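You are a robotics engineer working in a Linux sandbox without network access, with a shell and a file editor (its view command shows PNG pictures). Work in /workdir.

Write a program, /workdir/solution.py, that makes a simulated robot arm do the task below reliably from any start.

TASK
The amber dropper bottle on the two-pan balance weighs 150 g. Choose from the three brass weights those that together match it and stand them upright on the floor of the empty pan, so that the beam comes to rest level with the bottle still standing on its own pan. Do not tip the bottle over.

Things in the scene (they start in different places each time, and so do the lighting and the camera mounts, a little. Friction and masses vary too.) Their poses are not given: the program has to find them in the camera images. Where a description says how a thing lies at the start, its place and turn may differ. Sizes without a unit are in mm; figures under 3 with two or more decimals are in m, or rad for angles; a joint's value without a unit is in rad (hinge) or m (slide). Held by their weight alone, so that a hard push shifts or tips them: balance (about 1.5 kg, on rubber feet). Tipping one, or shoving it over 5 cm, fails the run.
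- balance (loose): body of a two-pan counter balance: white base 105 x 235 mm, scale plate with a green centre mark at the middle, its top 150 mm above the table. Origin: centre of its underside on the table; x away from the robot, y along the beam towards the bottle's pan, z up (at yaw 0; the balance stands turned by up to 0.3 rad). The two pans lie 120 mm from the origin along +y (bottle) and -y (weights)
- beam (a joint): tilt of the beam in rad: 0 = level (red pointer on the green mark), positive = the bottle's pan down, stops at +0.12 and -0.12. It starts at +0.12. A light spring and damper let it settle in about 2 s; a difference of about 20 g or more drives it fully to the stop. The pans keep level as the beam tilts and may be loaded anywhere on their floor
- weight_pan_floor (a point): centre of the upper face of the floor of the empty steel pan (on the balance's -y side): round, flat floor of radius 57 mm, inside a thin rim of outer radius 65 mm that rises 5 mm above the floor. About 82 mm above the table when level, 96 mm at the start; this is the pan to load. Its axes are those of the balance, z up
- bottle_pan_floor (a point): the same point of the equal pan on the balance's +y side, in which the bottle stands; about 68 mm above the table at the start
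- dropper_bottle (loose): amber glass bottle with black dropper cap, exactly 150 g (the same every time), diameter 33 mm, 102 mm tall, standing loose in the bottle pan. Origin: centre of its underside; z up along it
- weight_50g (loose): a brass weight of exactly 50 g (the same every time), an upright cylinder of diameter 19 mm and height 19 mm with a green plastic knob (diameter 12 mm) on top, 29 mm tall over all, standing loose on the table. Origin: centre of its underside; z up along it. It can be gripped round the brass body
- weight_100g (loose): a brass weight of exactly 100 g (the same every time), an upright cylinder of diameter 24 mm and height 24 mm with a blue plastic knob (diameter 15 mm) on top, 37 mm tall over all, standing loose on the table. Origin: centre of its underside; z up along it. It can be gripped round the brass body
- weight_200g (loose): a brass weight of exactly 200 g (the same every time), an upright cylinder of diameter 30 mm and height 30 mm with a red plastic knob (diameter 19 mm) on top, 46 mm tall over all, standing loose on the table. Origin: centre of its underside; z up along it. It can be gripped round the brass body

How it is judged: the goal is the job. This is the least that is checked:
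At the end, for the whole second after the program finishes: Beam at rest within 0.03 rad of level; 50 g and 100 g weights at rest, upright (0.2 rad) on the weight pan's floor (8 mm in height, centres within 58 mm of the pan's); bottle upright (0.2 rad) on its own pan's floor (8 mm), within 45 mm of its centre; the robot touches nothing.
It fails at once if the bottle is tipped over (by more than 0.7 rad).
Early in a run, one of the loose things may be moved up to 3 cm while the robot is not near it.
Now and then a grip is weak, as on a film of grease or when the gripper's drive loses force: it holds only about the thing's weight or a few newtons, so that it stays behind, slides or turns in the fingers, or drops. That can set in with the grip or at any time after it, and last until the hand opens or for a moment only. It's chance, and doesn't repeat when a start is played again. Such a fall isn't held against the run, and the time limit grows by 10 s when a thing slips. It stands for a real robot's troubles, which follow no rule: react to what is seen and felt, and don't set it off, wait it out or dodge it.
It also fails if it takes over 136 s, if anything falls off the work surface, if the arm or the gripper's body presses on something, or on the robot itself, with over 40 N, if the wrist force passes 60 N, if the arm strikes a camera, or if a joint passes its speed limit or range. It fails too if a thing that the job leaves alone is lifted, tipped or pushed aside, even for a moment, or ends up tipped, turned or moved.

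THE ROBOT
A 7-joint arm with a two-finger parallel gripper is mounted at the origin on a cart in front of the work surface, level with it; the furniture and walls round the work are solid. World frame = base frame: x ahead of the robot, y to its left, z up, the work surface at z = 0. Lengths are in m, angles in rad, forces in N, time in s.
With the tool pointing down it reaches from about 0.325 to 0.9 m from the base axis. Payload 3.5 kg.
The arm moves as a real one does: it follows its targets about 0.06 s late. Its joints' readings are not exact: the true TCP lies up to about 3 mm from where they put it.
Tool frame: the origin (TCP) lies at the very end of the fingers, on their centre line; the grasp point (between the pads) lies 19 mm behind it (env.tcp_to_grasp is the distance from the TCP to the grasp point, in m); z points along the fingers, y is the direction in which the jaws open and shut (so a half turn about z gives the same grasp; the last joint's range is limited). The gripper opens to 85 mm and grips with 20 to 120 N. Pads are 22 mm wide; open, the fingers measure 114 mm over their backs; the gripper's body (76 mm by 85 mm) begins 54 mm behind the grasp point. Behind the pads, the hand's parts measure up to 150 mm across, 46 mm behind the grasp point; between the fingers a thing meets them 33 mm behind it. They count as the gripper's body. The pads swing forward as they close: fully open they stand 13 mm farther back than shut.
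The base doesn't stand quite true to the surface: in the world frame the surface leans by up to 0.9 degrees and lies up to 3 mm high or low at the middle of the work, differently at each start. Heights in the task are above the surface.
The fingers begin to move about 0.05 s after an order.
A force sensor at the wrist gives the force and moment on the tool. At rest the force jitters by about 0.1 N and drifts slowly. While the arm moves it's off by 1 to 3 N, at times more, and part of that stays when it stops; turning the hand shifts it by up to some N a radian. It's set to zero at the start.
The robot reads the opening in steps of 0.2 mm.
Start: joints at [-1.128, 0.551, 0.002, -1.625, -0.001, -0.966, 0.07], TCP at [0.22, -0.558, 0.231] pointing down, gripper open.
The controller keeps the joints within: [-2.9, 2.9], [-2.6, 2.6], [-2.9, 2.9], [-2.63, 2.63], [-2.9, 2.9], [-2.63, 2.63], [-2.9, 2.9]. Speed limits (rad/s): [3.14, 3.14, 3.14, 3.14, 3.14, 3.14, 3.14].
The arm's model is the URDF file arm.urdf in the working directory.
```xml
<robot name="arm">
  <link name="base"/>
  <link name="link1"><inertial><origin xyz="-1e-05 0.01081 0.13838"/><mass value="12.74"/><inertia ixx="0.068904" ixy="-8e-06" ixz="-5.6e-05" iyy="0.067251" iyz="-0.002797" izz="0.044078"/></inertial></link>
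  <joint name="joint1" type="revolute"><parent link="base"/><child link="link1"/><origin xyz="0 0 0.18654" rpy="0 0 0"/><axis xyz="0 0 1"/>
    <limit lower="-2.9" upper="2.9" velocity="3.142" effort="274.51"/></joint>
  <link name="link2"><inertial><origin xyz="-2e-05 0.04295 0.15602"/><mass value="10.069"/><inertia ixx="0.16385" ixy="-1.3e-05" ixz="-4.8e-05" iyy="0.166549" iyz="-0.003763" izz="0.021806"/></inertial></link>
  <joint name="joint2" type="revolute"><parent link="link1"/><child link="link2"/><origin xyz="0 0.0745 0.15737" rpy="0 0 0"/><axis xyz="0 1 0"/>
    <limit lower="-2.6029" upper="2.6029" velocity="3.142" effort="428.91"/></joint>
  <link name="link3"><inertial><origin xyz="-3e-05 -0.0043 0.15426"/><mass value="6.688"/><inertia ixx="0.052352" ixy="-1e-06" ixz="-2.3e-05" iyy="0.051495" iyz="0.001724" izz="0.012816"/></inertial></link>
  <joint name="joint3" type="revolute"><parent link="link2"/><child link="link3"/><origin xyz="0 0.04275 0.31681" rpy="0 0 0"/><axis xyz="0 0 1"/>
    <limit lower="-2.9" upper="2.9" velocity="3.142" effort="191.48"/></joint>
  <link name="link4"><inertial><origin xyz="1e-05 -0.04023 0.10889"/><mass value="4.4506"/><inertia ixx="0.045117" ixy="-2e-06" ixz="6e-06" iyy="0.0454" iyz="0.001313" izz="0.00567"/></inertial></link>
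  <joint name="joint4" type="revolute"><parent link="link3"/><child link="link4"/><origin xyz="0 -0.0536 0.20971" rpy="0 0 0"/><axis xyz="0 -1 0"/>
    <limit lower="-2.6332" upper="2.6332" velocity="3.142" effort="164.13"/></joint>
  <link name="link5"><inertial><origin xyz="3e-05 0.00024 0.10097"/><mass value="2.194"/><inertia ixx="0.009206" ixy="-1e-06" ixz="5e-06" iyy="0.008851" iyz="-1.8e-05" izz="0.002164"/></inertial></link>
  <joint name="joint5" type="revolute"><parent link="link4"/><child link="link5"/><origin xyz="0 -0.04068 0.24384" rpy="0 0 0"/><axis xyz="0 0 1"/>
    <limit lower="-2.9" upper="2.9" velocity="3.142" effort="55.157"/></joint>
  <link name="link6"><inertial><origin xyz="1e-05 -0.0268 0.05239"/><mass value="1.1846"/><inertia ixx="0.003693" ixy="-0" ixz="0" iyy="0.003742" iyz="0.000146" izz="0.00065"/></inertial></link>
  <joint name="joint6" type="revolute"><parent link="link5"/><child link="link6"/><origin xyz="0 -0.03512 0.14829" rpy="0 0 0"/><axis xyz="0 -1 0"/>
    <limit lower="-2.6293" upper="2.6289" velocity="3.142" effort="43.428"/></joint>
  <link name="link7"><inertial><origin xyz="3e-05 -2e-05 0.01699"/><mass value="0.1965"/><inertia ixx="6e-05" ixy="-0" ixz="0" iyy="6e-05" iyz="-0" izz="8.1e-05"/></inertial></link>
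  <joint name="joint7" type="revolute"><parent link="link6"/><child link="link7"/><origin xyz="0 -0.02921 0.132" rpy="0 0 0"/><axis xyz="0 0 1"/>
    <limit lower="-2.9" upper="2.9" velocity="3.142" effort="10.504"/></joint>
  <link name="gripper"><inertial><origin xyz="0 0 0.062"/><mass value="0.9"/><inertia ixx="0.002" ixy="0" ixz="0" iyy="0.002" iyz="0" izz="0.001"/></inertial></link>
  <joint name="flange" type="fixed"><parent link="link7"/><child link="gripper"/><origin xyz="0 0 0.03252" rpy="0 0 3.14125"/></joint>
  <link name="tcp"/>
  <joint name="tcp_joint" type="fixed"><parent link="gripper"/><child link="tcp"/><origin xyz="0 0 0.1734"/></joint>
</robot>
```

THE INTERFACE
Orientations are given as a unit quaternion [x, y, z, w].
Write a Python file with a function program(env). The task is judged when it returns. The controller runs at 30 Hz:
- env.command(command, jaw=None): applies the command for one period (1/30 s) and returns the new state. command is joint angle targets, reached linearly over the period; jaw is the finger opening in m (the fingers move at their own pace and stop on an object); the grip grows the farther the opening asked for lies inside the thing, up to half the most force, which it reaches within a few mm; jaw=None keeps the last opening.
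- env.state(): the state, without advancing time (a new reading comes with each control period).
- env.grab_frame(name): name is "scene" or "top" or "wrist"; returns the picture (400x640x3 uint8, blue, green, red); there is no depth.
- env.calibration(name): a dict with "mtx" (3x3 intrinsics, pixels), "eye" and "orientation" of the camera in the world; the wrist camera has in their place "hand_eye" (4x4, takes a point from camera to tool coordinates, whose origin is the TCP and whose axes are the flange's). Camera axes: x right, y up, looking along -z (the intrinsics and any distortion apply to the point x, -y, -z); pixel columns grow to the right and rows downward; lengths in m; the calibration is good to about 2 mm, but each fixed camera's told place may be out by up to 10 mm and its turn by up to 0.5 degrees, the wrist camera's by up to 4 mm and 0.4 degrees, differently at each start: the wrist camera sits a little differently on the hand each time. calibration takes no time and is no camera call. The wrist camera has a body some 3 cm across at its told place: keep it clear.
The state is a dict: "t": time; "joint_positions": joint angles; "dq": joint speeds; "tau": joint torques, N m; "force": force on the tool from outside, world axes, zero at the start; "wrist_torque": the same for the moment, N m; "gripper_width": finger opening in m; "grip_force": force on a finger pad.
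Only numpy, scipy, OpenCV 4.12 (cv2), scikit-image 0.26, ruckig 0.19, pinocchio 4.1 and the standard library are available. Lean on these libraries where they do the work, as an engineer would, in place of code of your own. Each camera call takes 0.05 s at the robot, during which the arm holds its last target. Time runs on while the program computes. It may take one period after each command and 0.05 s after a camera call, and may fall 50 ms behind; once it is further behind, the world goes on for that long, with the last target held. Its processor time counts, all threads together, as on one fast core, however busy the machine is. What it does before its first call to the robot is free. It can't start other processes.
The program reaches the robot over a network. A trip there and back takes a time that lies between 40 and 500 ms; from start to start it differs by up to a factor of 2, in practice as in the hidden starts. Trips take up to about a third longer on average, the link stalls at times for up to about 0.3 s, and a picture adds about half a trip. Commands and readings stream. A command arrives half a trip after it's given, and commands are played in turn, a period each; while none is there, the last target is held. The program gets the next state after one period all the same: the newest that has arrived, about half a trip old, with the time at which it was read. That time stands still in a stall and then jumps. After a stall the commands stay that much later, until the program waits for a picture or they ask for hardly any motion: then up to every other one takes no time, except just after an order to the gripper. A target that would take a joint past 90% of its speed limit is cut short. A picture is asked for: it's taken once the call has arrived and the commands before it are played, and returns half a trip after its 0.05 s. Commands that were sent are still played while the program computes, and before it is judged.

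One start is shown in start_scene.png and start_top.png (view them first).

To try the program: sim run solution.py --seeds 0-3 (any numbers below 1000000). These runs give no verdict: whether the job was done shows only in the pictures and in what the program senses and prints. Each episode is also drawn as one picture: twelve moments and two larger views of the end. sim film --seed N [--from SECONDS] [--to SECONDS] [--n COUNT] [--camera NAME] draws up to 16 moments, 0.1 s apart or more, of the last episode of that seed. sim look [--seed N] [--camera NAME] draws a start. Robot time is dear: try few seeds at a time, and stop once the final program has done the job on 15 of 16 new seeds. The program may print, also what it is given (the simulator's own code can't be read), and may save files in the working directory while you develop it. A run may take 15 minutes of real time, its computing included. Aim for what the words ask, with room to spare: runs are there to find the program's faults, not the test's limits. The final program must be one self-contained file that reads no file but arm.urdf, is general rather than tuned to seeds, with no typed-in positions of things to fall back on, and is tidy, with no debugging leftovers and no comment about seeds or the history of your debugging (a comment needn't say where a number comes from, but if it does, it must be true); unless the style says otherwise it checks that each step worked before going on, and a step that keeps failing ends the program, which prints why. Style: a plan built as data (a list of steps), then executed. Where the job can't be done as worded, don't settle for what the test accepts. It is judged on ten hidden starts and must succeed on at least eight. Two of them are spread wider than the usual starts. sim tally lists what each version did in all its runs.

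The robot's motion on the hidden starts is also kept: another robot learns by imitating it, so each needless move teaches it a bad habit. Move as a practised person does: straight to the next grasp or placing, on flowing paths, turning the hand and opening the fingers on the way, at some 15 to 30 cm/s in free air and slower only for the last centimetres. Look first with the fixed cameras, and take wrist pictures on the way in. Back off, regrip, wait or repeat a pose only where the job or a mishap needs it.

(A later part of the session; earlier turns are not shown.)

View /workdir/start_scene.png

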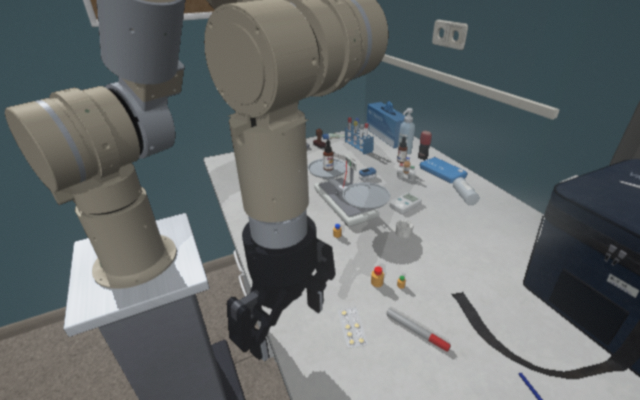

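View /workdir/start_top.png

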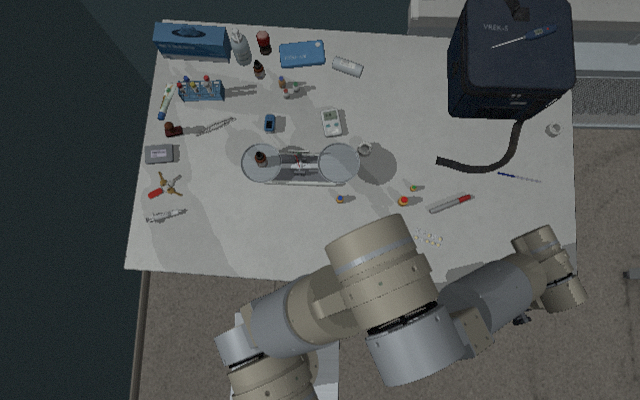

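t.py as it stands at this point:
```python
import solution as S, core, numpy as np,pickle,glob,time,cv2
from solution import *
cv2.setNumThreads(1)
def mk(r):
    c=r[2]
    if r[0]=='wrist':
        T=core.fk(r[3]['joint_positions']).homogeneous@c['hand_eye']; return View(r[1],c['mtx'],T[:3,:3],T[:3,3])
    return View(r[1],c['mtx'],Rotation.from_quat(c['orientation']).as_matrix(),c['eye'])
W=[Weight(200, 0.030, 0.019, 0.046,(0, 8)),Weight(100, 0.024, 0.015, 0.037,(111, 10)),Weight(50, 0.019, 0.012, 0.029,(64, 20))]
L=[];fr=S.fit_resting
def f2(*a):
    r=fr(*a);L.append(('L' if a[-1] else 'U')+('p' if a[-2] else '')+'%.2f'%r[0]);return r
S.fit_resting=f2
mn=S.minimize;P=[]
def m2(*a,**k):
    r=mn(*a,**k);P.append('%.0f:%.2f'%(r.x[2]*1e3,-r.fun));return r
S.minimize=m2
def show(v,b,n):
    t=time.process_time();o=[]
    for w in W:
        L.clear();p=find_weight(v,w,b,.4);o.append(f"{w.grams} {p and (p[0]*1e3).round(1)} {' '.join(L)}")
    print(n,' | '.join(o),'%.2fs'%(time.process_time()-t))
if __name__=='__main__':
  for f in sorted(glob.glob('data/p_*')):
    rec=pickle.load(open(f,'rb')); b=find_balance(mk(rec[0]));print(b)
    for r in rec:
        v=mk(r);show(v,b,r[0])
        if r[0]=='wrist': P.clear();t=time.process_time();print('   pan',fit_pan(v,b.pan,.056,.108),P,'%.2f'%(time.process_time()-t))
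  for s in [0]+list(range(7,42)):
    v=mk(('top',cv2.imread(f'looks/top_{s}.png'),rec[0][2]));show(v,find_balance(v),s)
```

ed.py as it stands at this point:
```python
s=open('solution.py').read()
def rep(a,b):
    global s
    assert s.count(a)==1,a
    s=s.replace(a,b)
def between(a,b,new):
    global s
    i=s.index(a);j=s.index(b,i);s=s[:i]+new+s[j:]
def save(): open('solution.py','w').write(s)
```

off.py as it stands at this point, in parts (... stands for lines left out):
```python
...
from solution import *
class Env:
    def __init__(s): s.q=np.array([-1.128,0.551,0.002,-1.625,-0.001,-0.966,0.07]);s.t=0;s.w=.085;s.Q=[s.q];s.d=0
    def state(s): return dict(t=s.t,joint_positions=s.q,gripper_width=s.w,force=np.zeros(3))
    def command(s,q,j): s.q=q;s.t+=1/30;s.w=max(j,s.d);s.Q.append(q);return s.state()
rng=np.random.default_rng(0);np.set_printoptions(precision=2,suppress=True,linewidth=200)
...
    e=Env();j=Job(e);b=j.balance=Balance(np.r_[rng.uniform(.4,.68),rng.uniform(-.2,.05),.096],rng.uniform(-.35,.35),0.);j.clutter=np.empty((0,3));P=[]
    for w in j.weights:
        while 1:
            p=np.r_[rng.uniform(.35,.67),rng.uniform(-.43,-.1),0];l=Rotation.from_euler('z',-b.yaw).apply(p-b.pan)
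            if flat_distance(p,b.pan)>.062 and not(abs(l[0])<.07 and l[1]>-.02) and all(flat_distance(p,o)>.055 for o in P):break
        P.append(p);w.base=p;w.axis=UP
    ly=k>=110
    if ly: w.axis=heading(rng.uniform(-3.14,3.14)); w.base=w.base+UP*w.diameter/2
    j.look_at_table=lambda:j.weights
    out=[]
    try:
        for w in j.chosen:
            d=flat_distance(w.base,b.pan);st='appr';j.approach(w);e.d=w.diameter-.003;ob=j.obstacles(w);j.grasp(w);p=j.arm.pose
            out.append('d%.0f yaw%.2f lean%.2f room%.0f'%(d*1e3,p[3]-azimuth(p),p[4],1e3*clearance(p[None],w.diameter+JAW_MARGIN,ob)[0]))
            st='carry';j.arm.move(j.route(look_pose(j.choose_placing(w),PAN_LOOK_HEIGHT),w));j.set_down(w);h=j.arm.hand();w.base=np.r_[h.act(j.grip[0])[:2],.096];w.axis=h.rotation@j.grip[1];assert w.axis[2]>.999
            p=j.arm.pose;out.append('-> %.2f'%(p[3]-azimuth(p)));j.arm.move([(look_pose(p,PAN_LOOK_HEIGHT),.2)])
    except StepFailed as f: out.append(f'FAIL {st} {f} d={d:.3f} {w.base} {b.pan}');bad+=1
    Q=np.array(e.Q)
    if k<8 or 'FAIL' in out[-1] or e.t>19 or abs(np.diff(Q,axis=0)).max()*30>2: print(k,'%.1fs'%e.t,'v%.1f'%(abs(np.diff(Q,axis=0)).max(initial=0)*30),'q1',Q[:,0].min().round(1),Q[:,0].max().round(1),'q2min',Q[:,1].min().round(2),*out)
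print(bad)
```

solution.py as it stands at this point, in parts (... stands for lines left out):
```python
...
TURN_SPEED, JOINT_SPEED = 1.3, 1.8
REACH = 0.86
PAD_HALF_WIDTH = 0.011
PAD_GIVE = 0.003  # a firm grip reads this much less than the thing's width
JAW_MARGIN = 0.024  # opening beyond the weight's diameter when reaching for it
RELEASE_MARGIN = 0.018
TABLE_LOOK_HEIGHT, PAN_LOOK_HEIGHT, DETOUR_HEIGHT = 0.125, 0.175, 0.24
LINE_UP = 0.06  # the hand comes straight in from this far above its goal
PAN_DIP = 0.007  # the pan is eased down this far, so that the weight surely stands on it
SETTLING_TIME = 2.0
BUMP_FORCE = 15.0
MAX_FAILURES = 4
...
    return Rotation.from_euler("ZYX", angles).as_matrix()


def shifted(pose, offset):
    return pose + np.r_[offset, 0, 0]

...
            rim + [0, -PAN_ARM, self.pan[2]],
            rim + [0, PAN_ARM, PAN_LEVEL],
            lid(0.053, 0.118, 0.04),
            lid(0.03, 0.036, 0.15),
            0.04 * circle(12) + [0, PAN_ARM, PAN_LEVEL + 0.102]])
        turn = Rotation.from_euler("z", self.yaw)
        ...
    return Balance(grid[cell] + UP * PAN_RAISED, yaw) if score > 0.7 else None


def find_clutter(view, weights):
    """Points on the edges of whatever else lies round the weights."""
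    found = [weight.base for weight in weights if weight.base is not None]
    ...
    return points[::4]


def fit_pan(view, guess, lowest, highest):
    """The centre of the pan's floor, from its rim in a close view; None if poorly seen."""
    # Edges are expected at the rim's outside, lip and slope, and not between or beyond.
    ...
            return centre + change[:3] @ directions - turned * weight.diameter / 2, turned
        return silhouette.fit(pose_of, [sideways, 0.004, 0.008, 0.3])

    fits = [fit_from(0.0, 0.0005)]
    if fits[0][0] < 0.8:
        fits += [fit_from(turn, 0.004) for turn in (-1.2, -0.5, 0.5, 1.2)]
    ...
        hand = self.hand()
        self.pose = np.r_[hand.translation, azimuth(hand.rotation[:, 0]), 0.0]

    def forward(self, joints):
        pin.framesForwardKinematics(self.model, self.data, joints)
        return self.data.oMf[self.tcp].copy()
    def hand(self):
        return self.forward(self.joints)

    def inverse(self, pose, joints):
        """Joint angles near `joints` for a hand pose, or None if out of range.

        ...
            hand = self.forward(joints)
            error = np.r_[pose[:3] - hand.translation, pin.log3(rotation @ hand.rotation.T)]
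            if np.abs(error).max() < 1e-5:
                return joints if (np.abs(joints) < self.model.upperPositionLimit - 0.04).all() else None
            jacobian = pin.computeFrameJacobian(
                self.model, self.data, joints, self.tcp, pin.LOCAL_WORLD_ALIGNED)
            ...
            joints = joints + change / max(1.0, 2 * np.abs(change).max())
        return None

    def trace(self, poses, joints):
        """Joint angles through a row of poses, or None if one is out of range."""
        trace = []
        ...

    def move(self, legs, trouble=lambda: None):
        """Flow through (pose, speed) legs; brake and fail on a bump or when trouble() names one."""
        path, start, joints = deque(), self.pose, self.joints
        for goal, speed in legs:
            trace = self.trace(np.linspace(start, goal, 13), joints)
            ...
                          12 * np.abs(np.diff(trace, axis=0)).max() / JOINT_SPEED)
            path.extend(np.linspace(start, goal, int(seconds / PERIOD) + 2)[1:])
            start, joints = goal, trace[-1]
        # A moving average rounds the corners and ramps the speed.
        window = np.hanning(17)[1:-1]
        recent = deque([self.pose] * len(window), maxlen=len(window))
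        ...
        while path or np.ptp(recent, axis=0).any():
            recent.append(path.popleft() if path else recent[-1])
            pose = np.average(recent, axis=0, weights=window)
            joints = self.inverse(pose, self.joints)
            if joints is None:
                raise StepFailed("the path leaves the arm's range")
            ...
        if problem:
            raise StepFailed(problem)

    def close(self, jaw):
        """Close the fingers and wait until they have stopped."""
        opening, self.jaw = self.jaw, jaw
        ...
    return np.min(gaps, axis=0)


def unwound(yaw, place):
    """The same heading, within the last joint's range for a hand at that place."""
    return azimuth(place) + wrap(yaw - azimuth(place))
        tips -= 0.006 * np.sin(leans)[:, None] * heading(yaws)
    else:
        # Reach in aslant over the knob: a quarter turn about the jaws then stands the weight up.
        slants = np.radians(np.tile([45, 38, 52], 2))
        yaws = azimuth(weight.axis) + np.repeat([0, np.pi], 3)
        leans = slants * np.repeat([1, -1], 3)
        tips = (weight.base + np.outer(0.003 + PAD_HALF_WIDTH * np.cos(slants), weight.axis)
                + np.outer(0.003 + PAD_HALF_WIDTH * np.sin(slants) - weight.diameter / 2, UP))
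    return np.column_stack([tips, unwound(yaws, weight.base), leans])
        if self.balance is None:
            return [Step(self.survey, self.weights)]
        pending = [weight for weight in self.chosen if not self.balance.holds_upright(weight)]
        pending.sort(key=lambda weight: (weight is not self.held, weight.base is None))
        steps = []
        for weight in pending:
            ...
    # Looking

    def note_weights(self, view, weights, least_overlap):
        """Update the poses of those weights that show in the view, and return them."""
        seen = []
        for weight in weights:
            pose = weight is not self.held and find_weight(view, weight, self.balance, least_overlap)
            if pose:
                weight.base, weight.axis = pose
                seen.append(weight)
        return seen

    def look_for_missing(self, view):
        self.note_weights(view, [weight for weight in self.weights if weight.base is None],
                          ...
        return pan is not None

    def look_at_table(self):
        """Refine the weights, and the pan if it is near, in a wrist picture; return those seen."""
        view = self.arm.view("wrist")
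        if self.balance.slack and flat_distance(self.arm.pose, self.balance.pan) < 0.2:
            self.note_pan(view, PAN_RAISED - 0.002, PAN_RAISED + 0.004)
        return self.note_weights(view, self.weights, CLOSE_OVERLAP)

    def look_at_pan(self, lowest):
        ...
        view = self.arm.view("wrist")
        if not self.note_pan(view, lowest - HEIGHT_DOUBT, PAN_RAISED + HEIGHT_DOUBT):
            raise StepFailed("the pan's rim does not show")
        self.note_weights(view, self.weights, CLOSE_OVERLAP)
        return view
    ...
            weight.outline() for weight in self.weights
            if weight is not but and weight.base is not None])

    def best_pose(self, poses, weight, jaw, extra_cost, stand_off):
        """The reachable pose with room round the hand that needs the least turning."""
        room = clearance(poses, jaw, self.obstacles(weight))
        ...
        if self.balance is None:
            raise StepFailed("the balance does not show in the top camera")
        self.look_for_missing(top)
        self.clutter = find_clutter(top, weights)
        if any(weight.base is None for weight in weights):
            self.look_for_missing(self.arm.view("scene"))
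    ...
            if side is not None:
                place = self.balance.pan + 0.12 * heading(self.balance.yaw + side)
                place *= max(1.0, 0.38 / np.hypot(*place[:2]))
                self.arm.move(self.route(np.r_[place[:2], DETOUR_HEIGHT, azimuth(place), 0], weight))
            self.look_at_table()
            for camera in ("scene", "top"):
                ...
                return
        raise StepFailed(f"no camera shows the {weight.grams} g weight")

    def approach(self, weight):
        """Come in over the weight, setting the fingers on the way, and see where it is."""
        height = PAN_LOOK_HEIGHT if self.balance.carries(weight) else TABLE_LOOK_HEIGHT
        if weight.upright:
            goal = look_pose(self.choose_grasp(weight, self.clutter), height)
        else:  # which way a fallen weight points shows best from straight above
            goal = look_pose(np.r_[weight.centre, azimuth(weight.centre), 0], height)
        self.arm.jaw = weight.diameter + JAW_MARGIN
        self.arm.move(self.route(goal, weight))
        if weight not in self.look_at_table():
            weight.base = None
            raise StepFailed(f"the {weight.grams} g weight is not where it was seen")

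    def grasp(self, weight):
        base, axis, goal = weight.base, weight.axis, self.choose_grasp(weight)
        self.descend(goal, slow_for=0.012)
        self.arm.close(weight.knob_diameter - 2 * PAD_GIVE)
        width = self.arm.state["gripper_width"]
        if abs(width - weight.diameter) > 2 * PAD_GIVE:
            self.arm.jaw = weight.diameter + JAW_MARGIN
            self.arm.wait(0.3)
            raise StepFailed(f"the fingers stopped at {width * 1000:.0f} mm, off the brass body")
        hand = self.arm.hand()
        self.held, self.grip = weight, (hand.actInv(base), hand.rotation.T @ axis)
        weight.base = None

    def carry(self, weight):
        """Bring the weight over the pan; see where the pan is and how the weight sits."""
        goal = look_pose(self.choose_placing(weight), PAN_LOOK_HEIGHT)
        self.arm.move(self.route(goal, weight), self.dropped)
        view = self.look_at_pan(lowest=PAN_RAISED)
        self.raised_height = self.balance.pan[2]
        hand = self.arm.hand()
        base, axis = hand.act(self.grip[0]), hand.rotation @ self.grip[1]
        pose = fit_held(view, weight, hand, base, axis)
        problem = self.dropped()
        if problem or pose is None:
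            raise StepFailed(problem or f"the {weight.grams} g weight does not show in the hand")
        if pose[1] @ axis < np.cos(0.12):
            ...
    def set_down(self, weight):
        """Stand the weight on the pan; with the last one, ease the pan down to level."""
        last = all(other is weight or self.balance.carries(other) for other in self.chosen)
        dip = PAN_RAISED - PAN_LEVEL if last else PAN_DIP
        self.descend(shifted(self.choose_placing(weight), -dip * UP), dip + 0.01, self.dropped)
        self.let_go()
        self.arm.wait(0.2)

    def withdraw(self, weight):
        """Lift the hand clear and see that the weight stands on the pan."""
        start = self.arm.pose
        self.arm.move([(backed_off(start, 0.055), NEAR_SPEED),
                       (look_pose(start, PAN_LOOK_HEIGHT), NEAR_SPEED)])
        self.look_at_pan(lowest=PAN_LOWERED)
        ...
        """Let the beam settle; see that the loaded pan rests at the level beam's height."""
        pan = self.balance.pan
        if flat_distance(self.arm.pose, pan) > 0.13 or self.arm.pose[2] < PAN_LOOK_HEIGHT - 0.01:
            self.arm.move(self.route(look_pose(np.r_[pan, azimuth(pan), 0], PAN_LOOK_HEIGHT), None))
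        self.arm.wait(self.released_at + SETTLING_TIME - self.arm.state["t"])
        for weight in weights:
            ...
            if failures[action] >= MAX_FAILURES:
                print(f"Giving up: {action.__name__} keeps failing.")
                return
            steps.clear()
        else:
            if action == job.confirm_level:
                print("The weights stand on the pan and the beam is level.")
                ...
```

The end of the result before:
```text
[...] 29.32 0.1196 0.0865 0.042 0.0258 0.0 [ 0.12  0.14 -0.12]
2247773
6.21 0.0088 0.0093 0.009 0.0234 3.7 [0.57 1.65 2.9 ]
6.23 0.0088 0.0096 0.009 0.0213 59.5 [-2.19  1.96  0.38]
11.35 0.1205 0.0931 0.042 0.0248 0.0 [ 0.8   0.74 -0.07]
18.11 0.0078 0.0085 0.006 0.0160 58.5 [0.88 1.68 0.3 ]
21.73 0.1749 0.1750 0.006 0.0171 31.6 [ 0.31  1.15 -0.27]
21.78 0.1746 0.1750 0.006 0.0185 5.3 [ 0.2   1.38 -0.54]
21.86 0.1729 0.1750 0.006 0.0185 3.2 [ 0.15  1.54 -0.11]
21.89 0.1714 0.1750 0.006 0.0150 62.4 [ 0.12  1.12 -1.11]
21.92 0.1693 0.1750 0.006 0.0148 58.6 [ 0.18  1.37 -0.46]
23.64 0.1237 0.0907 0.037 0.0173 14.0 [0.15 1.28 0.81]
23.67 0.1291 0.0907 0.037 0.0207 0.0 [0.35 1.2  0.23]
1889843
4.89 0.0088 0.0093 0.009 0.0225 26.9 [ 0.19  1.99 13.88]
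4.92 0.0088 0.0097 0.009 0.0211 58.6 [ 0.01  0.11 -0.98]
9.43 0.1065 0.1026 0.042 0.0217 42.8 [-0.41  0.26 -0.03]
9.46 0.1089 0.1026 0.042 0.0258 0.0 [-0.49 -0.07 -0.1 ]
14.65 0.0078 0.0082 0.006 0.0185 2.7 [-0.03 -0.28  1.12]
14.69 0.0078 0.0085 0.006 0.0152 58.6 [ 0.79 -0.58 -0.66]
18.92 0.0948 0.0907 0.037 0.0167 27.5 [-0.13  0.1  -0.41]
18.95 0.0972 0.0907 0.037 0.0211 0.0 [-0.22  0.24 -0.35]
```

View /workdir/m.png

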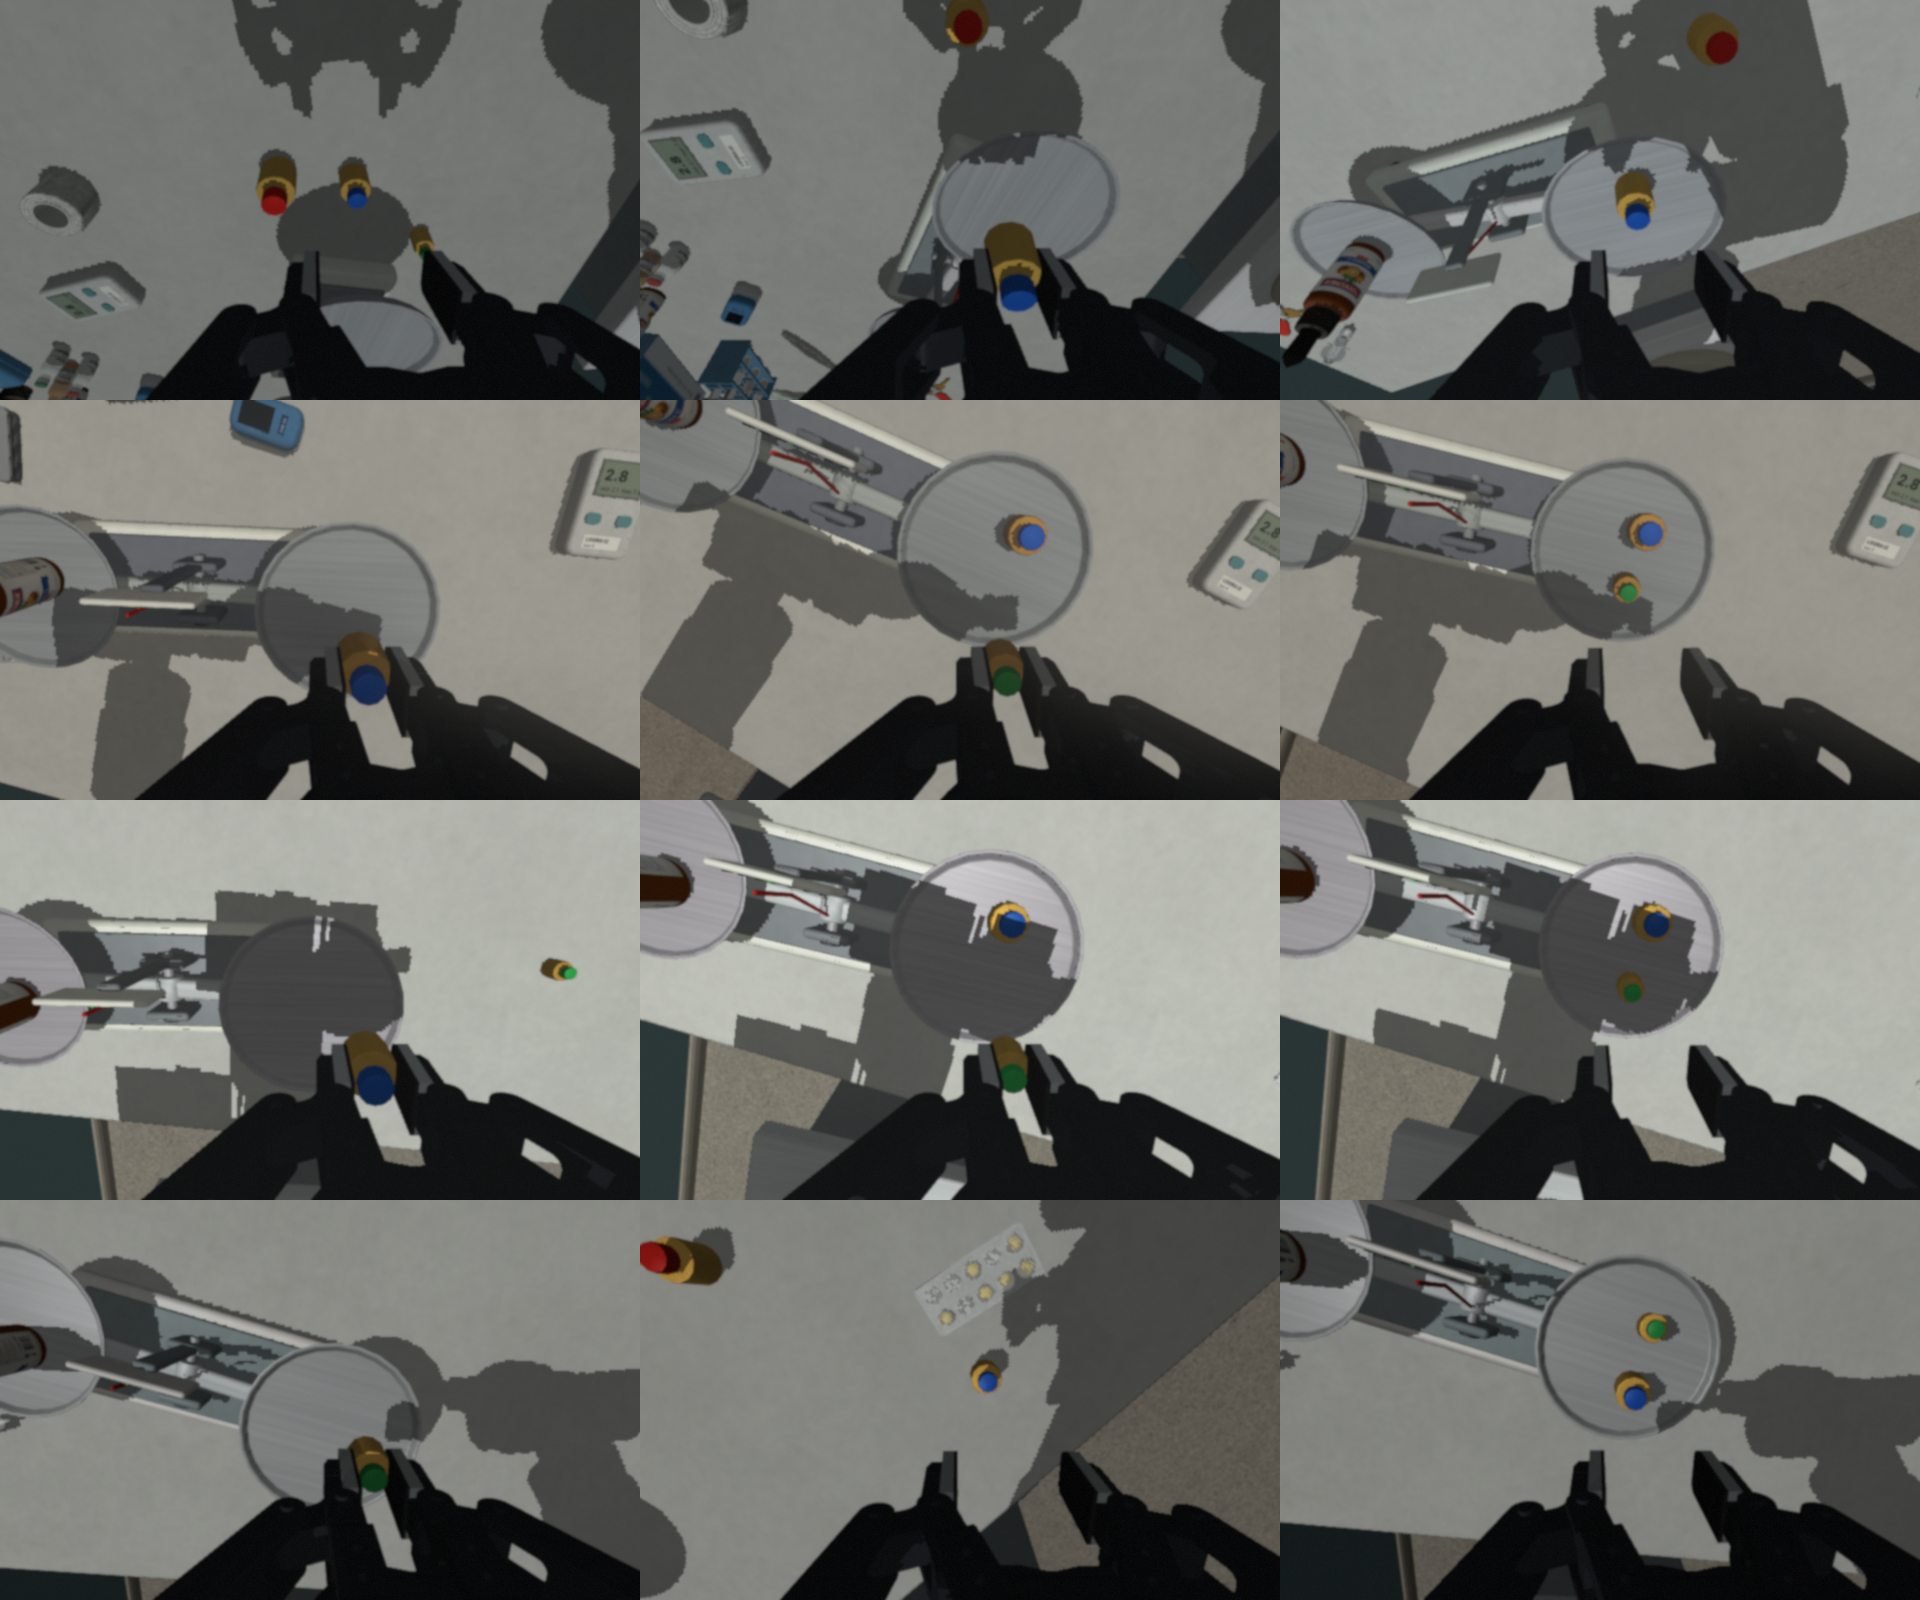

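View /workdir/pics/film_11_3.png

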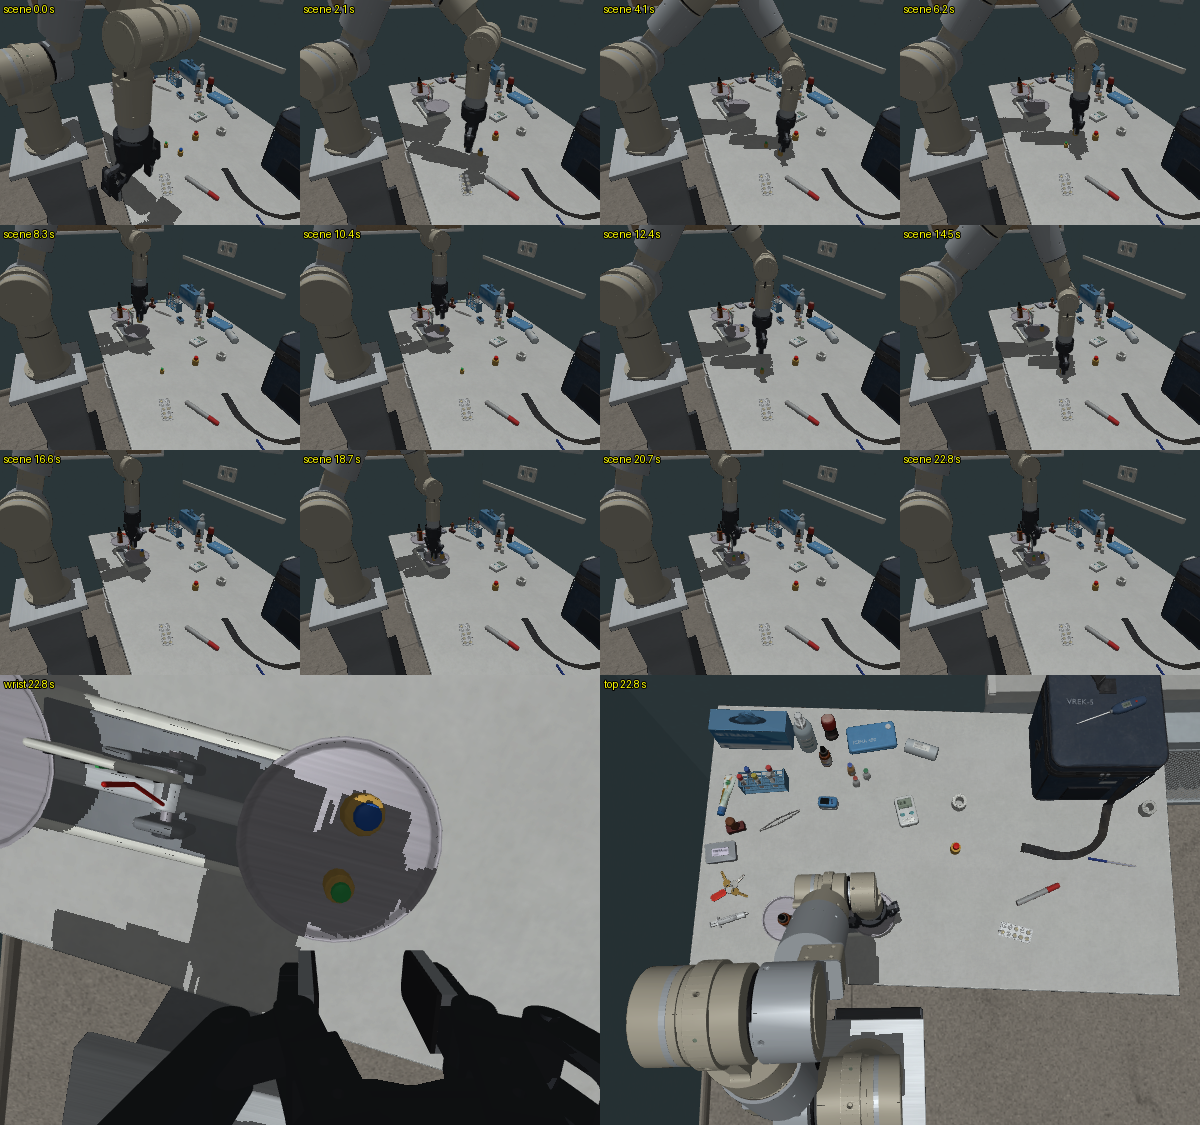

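```bash
cd /workdir; cat > t2.py <<'E'
from t import *
r=[x for x in pickle.load(open('data/r_2247773.pkl','rb'))[0]]
b=find_balance(mk(r[0])); r=[x for x in r if x[0]=='wrist']; Rb=Rotation.from_euler('z',-b.yaw)
for k,ps in [(1,[(80,203),(200,205)]),(4,[(85,12),(217,62),(131,53)])]:
    for p in ps: print((Rb.apply(mk(r[k]).at_height(p,.146)-[.614,.089,0])-[0,.119,0]).round(3))
E
python3 t2.py; python3 - <<'E'
from ed import *
rep("PAD_GIVE = 0.003  # a firm grip reads this much less than the thing's width\n","SQUEEZE = 0.0045  # firm, yet empty fingers still pass either side of the knob\nFIRM_GRIP = 12.0\n")
rep("0.125, 0.175, 0.24","0.125, 0.165, 0.24")
rep("PAN_DIP = 0.007  # the pan is eased down this far, so that the weight surely stands on it\n","PAN_DIP, LAST_PAN_DIP = 0.006, 0.010  # easing the pan down makes sure the weight stands on it\n")
rep("lid(0.03, 0.036, 0.15),","lid(0.01, 0.036, 0.15) + [0.018, 0, 0],")
between("def find_clutter(","def fit_pan(",'''def find_clutter(view, weights, arm_line):
    """Points on the edges of whatever lies round the weights, leaving out the arm above them."""
    found = [weight.base for weight in weights if weight.base is not None]
    points = np.empty((0, 3))
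    for base in found:
        grid = plan_grid(base, 0.081, 0.003) + 0.015 * UP
        points = np.vstack([points, grid[np.abs(plan_edges(view, grid)) > 0.93]])
    for base in found:
        points = points[flat_distance(points, base) > 0.03]
    for link in arm_line:
        apart = np.linalg.norm(view.project(points) - view.project(link), axis=1)
        points = points[apart > 0.15 * view.pixels_per_metre(link)]
    return points[::4]


''')
rep("find_clutter(top, weights)","find_clutter(top, weights, self.arm.centre_line())")
rep("    def inverse(",'''    def centre_line(self):
        """Points along the arm's links."""
        self.forward(self.joints)
        joints = np.array([placement.translation for placement in self.data.oMi])
        return np.linspace(joints[:-1], joints[1:], 4).reshape(-1, 3)

    def inverse(''')
rep("fit_from(0.0, 0.0005)","fit_from(0.0, 0.0)")
between("    def trace(","    def tick(",'''    def timed_path(self, legs):
        """One pose per period along (pose, speed) legs from here; None if they leave the range."""
        path, start, joints = [], self.pose, self.joints
        for goal, speed in legs:
            seconds = max(np.linalg.norm((goal - start)[:3]) / speed,
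                          np.linalg.norm((goal - start)[3:]) / TURN_SPEED)
            samples = int(seconds / 0.12) + 1
            for pose in np.linspace(start, goal, samples + 1)[1:]:
                before, joints = joints, self.inverse(pose, joints, margin=0.06)
                if joints is None:
                    return None
                seconds = max(seconds, samples * np.abs(joints - before).max() / JOINT_SPEED)
            path.extend(np.linspace(start, goal, int(seconds / PERIOD) + 2)[1:])
            start = goal
        return path

''')
rep("def inverse(self, pose, joints):","def inverse(self, pose, joints, margin):")
rep("""                return joints if (np.abs(joints) < self.model.upperPositionLimit - 0.04).all() else None""","""                inside = np.abs(joints) < self.model.upperPositionLimit - margin
                return joints if inside.all() else None""")
between("        path, start, joints = deque()","        # A moving average",'''        path = deque(self.timed_path(legs) or [])
        if not path:
            raise StepFailed("the path leaves the arm's range")
''')
rep("joints = self.inverse(pose, self.joints)","joints = self.inverse(pose, self.joints, margin=0.015)")
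rep("    def close(self, jaw):",'''    def catch_up(self):
        """Wait for the readings from the end of the last move."""
        for _ in range(round(1.5 / PERIOD)):
            if np.abs(self.state["joint_positions"] - self.joints).max() < 0.004:
                return
            self.tick()

    def close(self, jaw):''')
between("        slants = np.radians","        tips = (weight.base + np.outer",'''        leans = np.radians([45, 35, 25, -45, -38, -52])
        slants, yaws = np.abs(leans), azimuth(weight.axis) + np.pi * (leans < 0)
''')
rep("def unwound(",'''def descent(goal, slow_for):
    """Legs that line up above the goal, come straight in and slow down for the last stretch."""
    return [(backed_off(goal, LINE_UP), NEAR_SPEED), (backed_off(goal, slow_for), NEAR_SPEED),
            (goal, TOUCH_SPEED)]


def unwound(''')
rep("LINE_UP = 0.06 ","LINE_UP = 0.055 ")
between("    def best_pose(","    # Steps",'''    def ranked(self, poses, weight, jaw, extra_cost=0.0):
        """The poses that leave the hand room, those with ample room and little turning first."""
        room = clearance(poses, jaw, self.obstacles(weight))
        twist = poses[:, 3] - azimuth(poses[0])
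        turn = np.abs(twist - self.arm.twist)
        cost = (extra_cost + 70 * np.maximum(0.014 - room, 0) + 400 * np.maximum(0.007 - room, 0)
                + 0.5 * turn + 0.15 * (turn > 0.1) + 0.2 * np.abs(twist))
        return [poses[index] for index in np.argsort(cost) if room[index] > 0]

    def grasps(self, weight, clutter=np.empty((0, 3))):
        poses = grasp_poses(weight, azimuth(weight.base) + self.arm.twist)
        jaw, leans = weight.diameter + JAW_MARGIN, poses[:, 4]
        if not weight.upright:
            return self.ranked(poses, weight, jaw, np.abs(np.abs(leans) - np.pi / 4) + (leans < 0))
        clutter = clutter[flat_distance(clutter, weight.base) < 0.07]
        cost = (1.2 * np.abs(leans) + 0.8 * np.abs(leans - self.arm.pose[4])
                + 40 * np.clip(0.008 - clearance(poses, jaw, clutter), 0, 0.015))
        return self.ranked(poses, weight, jaw, cost)

    def placings(self, weight):
        """Hand poses that stand the held weight on the freest spot of the pan."""
        balance = self.balance
        taken = [other.centre for other in self.weights if balance.carries(other)]
        # The spots lie to the pan's outer side, clear of the scale plate.
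        spots = balance.pan + 0.024 * heading(balance.yaw - np.array([0.4, np.pi / 2, np.pi - 0.4]))
        if any(flat_distance(spots, place).max() < 0.038 for place in taken):
            spots = balance.pan + 0.03 * circle(12)
        spot = max(spots, key=lambda at: min((flat_distance(at, place) for place in taken), default=0))
        base, axis = self.grip
        lean = np.clip(np.arctan2(-axis[0], -axis[2]), -1.15, 0.92)
        yaws = unwound(azimuth(spot) + self.arm.twist + np.radians(np.arange(-180, 180, 10)), spot)
        poses = np.array([[*spot, yaw, lean] for yaw in yaws])
        poses[:, :3] -= hand_rotation(poses) @ base
        return self.ranked(poses, weight, weight.diameter + RELEASE_MARGIN)

    def routes(self, goal, weight):
        """Lists of legs to the goal that keep the hand and its load clear, the lowest first."""
        start = self.arm.pose
        points = self.obstacles(weight) + 0.012 * UP  # a load hangs below the fingertips

        def clear(end, via):
            room = clearance(np.linspace(end, via, 20), self.arm.jaw, points)
            return room.min() > min(0.02, room[0] - 0.002)

        for rise in np.arange(max(0.045 - start[2], 0.0), max(0.21 - start[2], 0.01), 0.02):
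            for via in (backed_off(start, rise), shifted(start, rise * UP)):
                if clear(goal, via) and clear(start, via):
                    yield [(via, NEAR_SPEED), (goal, FREE_SPEED)]
        yield [(backed_off(start, max(TABLE_LOOK_HEIGHT - start[2], 0.0)), NEAR_SPEED),
               (np.r_[start[:2], DETOUR_HEIGHT, start[3], 0], FREE_SPEED),
               (np.r_[goal[:2], DETOUR_HEIGHT, goal[3], 0], FREE_SPEED),
               (goal, FREE_SPEED)]

    def come_in(self, goals, height, weight, trouble=lambda: None):
        """Travel to the look pose of the first goal that the arm can reach all the way."""
        arm = self.arm
        for goal in goals:
            look = look_pose(goal, height)
            if all(arm.inverse(pose, arm.joints, margin=0.1) is not None for pose in (look, goal)):
                for legs in self.routes(look, weight):
                    if arm.timed_path(legs):
                        return arm.move(legs, trouble)
        raise StepFailed("the hand has no way in")

    def go_down(self, goals, slow_for, trouble=lambda: None):
        """Descend to the first goal in reach."""
        for goal in goals:
            if self.arm.timed_path(descent(goal, slow_for)):
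                return self.arm.move(descent(goal, slow_for), trouble)
        raise StepFailed("the hand has no way down")

    # Holding

    def let_go(self):
        self.arm.jaw = self.held.diameter + RELEASE_MARGIN
        self.held, self.released_at = None, self.arm.state["t"]

    def dropped(self):
        """Name the trouble, and open the fingers, if the held weight has left them."""
        weight, state = self.held, self.arm.state
        if weight and state["grip_force"] < 0.3 and (
                state["gripper_width"] < weight.diameter - SQUEEZE / 2):
            self.let_go()
            return f"the {weight.grams} g weight slipped out of the fingers"
        return None

    def carrying_trouble(self):
        weak = self.arm.state["grip_force"] < FIRM_GRIP and self.arm.pose[2] < 0.04
        return self.dropped() or ("the grip went weak at lift-off" if weak else None)

''')
rep("    def forward(",'''    @property
    def twist(self):
        """The hand's yaw relative to the direction of the arm."""
        return self.pose[3] - azimuth(self.pose)

    def forward(''')
rep("self.arm.move(self.route(np.r_[place[:2], DETOUR_HEIGHT, azimuth(place), 0], weight))","self.come_in([upright_pose(place)], DETOUR_HEIGHT, weight)")
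rep("def shifted(",'''def upright_pose(place):
    return np.r_[place, azimuth(place), 0]


def shifted(''')
rep("self.arm.move(self.route(look_pose(np.r_[pan, azimuth(pan), 0], PAN_LOOK_HEIGHT), None))","self.come_in([upright_pose(pan)], PAN_LOOK_HEIGHT, None)")
between("    def approach(","        view = self.look_at_pan(lowest=PAN_RAISED)",'''    def approach(self, weight):
        """Come in over the weight, setting the fingers on the way, and see where it is."""
        on_pan = self.balance.carries(weight)
        # Which way a fallen weight points shows best from straight above.
        goals = self.grasps(weight, self.clutter) if weight.upright else []
        self.arm.jaw = weight.diameter + JAW_MARGIN
        self.come_in(goals + [upright_pose(weight.centre)],
                     PAN_LOOK_HEIGHT if on_pan else TABLE_LOOK_HEIGHT, weight)
        weight.base = None
        if on_pan:
            self.look_at_pan(lowest=PAN_LOWERED)
        else:
            self.look_at_table()
        if weight.base is None or self.balance.holds_upright(weight):
            raise StepFailed(f"the {weight.grams} g weight is not where it was seen")

    def grasp(self, weight):
        """Grip the brass body, once more if the grip feels weak."""
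        arm = self.arm
        self.go_down(self.grasps(weight), slow_for=0.012)
        for _ in range(2):
            arm.close(weight.diameter - SQUEEZE)
            width, force = arm.state["gripper_width"], arm.state["grip_force"]
            if force > FIRM_GRIP and width < weight.diameter + 0.001:
                hand = arm.hand()
                self.grip = hand.actInv(weight.base), hand.rotation.T @ weight.axis
                self.held, weight.base = weight, None
                return
            arm.jaw = weight.diameter + JAW_MARGIN
            arm.wait(0.3)
            arm.catch_up()
        raise StepFailed(f"no firm grip on the body: {force:.0f} N at {width * 1000:.0f} mm")

    def carry(self, weight):
        """Bring the weight over the pan; see where the pan is and how the weight sits."""
        self.come_in(self.placings(weight), PAN_LOOK_HEIGHT, weight, self.carrying_trouble)
''')
rep('''"""Wait for the readings from the end of the last move."""''','''"""Wait for the readings from the end of the last move of the arm and the fingers."""''')
rep('''            if np.abs(self.state["joint_positions"] - self.joints).max() < 0.004:''','''            if (np.abs(self.state["joint_positions"] - self.joints).max() < 0.004
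                    and self.state["gripper_width"] > self.jaw - 0.002):''')
rep('''        dip = PAN_RAISED - PAN_LEVEL if last else PAN_DIP
        self.descend(shifted(self.choose_placing(weight), -dip * UP), dip + 0.01, self.dropped)
''','''        dip = LAST_PAN_DIP if last else PAN_DIP
        goals = [shifted(pose, -dip * UP) for pose in self.placings(weight)]
        self.go_down(goals, dip + 0.01, self.dropped)
''')
rep("(backed_off(start, 0.055), NEAR_SPEED)","(backed_off(start, 0.045), NEAR_SPEED)")
rep("in a wrist picture; return those seen.","in a wrist picture.")
rep("        return self.note_weights(view, self.weights, CLOSE_OVERLAP)","        self.note_weights(view, self.weights, CLOSE_OVERLAP)")
rep(''', and return them."""
        seen = []
''','''."""
''')
rep("""                seen.append(weight)
        return seen
""","")
rep("""            steps.clear()
""","""            job.take_stock()
            steps.clear()
""")
rep("    # Looking\n",'''    def take_stock(self):
        """After a mishap, feel whether the hand still holds its weight."""
        self.arm.catch_up()
        problem = self.dropped()
        if problem:
            print(problem)

    # Looking
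''')
rep("""        pending.sort(key=lambda weight: (weight is not self.held, weight.base is None))""","""        # The weight in hand or just dropped goes first, one that no camera has shown yet last.
        pending.sort(key=lambda weight: (weight.axis is None, weight is not self.held,
                                         weight.base is not None))""")
save()
E
python3 - <<'E'
s=open('/workdir/off.py').read()
s=s.replace("force=np.zeros(3))","force=np.zeros(3),grip_force=50)")
s=s.replace("j.look_at_table=lambda:j.weights","pass")
s=s.replace("st='appr';j.approach(w)","st='appr';B=w.base;j.look_at_table=lambda:setattr(w,'base',B);t=time.process_time();j.approach(w);T=max(T,time.process_time()-t);st='grasp'")
s=s.replace("j.arm.move(j.route(look_pose(j.choose_placing(w),PAN_LOOK_HEIGHT),w))","j.come_in(j.placings(w),PAN_LOOK_HEIGHT,w)")
s=s.replace("bad=0;","T=0;bad=0;").replace("print(bad)","print(bad,T)").replace("{w.base}","{B} ax{azimuth(w.axis):.1f}")
s=s.replace("p=np.r_[rng.uniform(.35,.67),rng.uniform(-.43,-.1),0];","p=np.r_[rng.uniform(.32,.67),rng.uniform(-.43,-.1),0] if k>=110 or k<30 else (b.pan+rng.uniform(.065,.14)*heading(rng.uniform(-3.3,.2)))*[1,1,0];")
s=s.replace("if flat_distance(p,b.pan)>.062","if p[0]>.32 and flat_distance(p,b.pan)>.062")
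open('/workdir/off.py','w').write(s)
E
OMP_NUM_THREADS=1 python3 off.py
```

```text
[0.017 0.031 0.146]
[ 0.019 -0.034  0.146]
[0.017 0.031 0.146]
[ 0.02  -0.032  0.146]
[0.008 0.008 0.146]
0 14.9s v0.9 q1 -1.1 -0.2 q2min 0.51 d115 yaw0.00 lean0.26 room12 -> 0.00 d118 yaw-0.51 lean0.26 room15 -> -0.52
1 14.8s v0.5 q1 -1.1 0.1 q2min 0.55 d386 yaw0.00 lean0.00 room28 -> 0.00 d258 yaw0.00 lean0.00 room71 -> 0.00
2 14.9s v0.8 q1 -1.1 -0.1 q2min 0.44 d147 yaw0.00 lean0.00 room22 -> 0.00 d210 yaw0.00 lean0.00 room101 -> 0.18
3 14.1s v0.8 q1 -1.1 0.0 q2min 0.5 d310 yaw0.00 lean0.00 room86 -> 0.00 d142 yaw0.00 lean-0.13 room13 -> 0.00
4 14.5s v0.6 q1 -1.1 -0.1 q2min 0.52 d293 yaw0.00 lean0.00 room14 -> 0.00 d246 yaw0.00 lean0.00 room93 -> 0.00
5 14.7s v0.6 q1 -1.1 -0.2 q2min 0.55 d238 yaw0.00 lean0.00 room24 -> 0.00 d244 yaw0.00 lean0.00 room65 -> 0.00
6 14.8s v0.5 q1 -1.1 0.1 q2min 0.48 d422 yaw0.00 lean0.00 room57 -> -0.36 d331 yaw-0.38 lean0.00 room85 -> -0.21
7 14.3s v0.8 q1 -1.1 -0.2 q2min 0.44 d119 yaw0.00 lean0.00 room13 -> 0.00 d168 yaw0.00 lean0.00 room33 -> 0.00
47 6.1s v1.3 q1 -1.1 -0.3 q2min 0.55 d70 yaw-0.33 lean0.52 room7 FAIL carry the hand has no way in d=0.070 [ 0.69 -0.18  0.  ] ax0.0 [ 0.63 -0.15  0.1 ]
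50 16.3s v3.7 q1 -1.3 0.1 q2min 0.15 d79 yaw1.18 lean-0.52 room9 -> 1.78 d108 yaw0.52 lean-0.13 room14 -> 0.37
80 11.0s v1.8 q1 -1.3 -0.2 q2min 0.39 d84 yaw0.78 lean-0.52 room18 -> 0.82 d79 yaw0.18 lean0.39 room7 FAIL carry the hand has no way in d=0.079 [ 0.72 -0.22  0.  ] ax0.0 [ 0.64 -0.2   0.1 ]
102 19.5s v1.9 q1 -1.1 1.6 q2min 0.03 d83 yaw-0.83 lean-0.79 room2 -> -0.61 d121 yaw0.71 lean0.00 room16 -> 0.38
108 11.2s v1.4 q1 -1.1 -0.1 q2min 0.55 d113 yaw0.00 lean0.13 room11 -> 0.00 d65 yaw-0.01 lean0.52 room4 FAIL carry the hand has no way in d=0.065 [ 0.69 -0.13  0.  ] ax0.0 [ 0.63 -0.12  0.1 ]
110 17.5s v1.8 q1 -1.7 1.3 q2min 0.46 d345 yaw0.00 lean0.00 room39 -> -0.18 d173 yaw-1.84 lean0.79 room109 -> -0.20 FAIL carry the path leaves the arm's range d=0.173 [ 0.44 -0.11  0.01] ax-1.4 [0.55 0.02 0.1 ]
112 14.7s v1.7 q1 -1.1 0.7 q2min 0.46 d227 yaw0.00 lean0.00 room59 -> 0.00 d223 yaw0.14 lean0.79 room16 -> -0.09 FAIL carry the path leaves the arm's range d=0.223 [ 0.33 -0.24  0.01] ax-1.5 [ 0.55 -0.18  0.1 ]
115 9.5s v0.7 q1 -1.1 0.1 q2min 0.39 d294 yaw0.00 lean0.00 room40 -> 0.00 FAIL grasp the hand has no way down d=0.327 [ 0.32 -0.17  0.01] ax-3.1 [0.6  0.01 0.1 ]
119 16.5s v1.8 q1 -1.1 1.2 q2min 0.48 d222 yaw0.00 lean0.00 room57 -> 0.00 d122 yaw-0.83 lean0.61 room5 -> -0.44 FAIL carry the path leaves the arm's range d=0.122 [ 0.55 -0.24  0.01] ax-0.6 [ 0.53 -0.12  0.1 ]
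123 9.0s v0.8 q1 -1.1 -0.2 q2min 0.41 d182 yaw0.00 lean0.00 room44 -> 0.00 FAIL grasp the hand has no way down d=0.187 [ 0.37 -0.11  0.01] ax2.3 [ 0.55 -0.17  0.1 ]
124 21.2s v1.9 q1 -1.1 1.3 q2min 0.49 d338 yaw0.00 lean0.00 room58 -> -0.18 d242 yaw1.51 lean0.44 room13 -> -0.51
129 9.3s v1.4 q1 -1.1 -0.2 q2min 0.5 d85 yaw0.00 lean0.39 room11 -> 0.00 FAIL grasp the hand has no way down d=0.133 [ 0.44 -0.12  0.01] ax-1.1 [ 0.56 -0.16  0.1 ]
130 21.0s v1.9 q1 -2.0 0.0 q2min 0.26 d102 yaw0.32 lean0.52 room12 -> 0.32 d148 yaw-1.20 lean0.79 room27 -> 1.21
133 19.6s v1.6 q1 -1.8 0.2 q2min 0.53 d406 yaw0.00 lean0.00 room76 -> 0.00 d279 yaw3.03 lean0.44 room59 -> 1.16
134 9.3s v0.6 q1 -1.1 -0.2 q2min 0.5 d155 yaw0.00 lean0.00 room15 -> 0.00 FAIL grasp the hand has no way down d=0.323 [ 0.34 -0.32  0.01] ax2.6 [ 0.63 -0.18  0.1 ]
135 11.2s v1.4 q1 -1.1 -0.2 q2min 0.55 d182 yaw0.00 lean0.00 room50 -> 0.00 d76 yaw-0.43 lean0.61 room19 FAIL carry the hand has no way in d=0.076 [ 0.64 -0.18  0.01] ax-0.7 [ 0.57 -0.18  0.1 ]
138 17.7s v1.8 q1 -1.6 1.0 q2min 0.44 d344 yaw0.00 lean0.00 room162 -> 0.00 d238 yaw-1.21 lean0.79 room75 -> -0.11 FAIL carry the path leaves the arm's range d=0.238 [ 0.35 -0.21  0.01] ax-1.6 [ 0.56 -0.1   0.1 ]
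140 9.0s v0.8 q1 -1.1 -0.2 q2min 0.44 d148 yaw0.00 lean0.00 room12 -> 0.00 FAIL grasp the hand has no way down d=0.339 [ 0.66 -0.39  0.01] ax-0.8 [ 0.44 -0.13  0.1 ]
142 11.3s v1.4 q1 -1.1 -0.1 q2min 0.55 d208 yaw0.00 lean0.00 room53 -> -0.18 d63 yaw-0.44 lean0.79 room3 FAIL carry the hand has no way in d=0.063 [ 0.59 -0.13  0.01] ax-0.7 [ 0.61 -0.07  0.1 ]
145 20.0s v1.6 q1 -2.0 0.2 q2min 0.44 d288 yaw0.00 lean0.00 room128 -> 0.00 d285 yaw2.99 lean0.44 room43 -> 1.00
146 9.2s v0.7 q1 -1.1 -0.1 q2min 0.39 d246 yaw0.00 lean0.00 room82 -> 0.00 FAIL grasp the hand has no way down d=0.127 [ 0.66 -0.15  0.01] ax2.0 [ 0.55 -0.08  0.1 ]
148 17.5s v1.8 q1 -1.3 1.3 q2min 0.48 d238 yaw0.18 lean0.00 room13 -> 0.19 d121 yaw-2.02 lean0.44 room11 -> -0.45 FAIL carry the path leaves the arm's range d=0.121 [ 0.52 -0.25  0.01] ax-0.4 [ 0.55 -0.14  0.1 ]
149 19.2s v1.8 q1 -1.9 1.0 q2min 0.5 d373 yaw0.00 lean0.00 room35 -> -0.18 d314 yaw-1.86 lean0.79 room22 -> 0.12 FAIL carry the path leaves the arm's range d=0.314 [ 0.4  -0.22  0.01] ax-1.5 [ 0.64 -0.02  0.1 ]
17 0.10412641599999972
```

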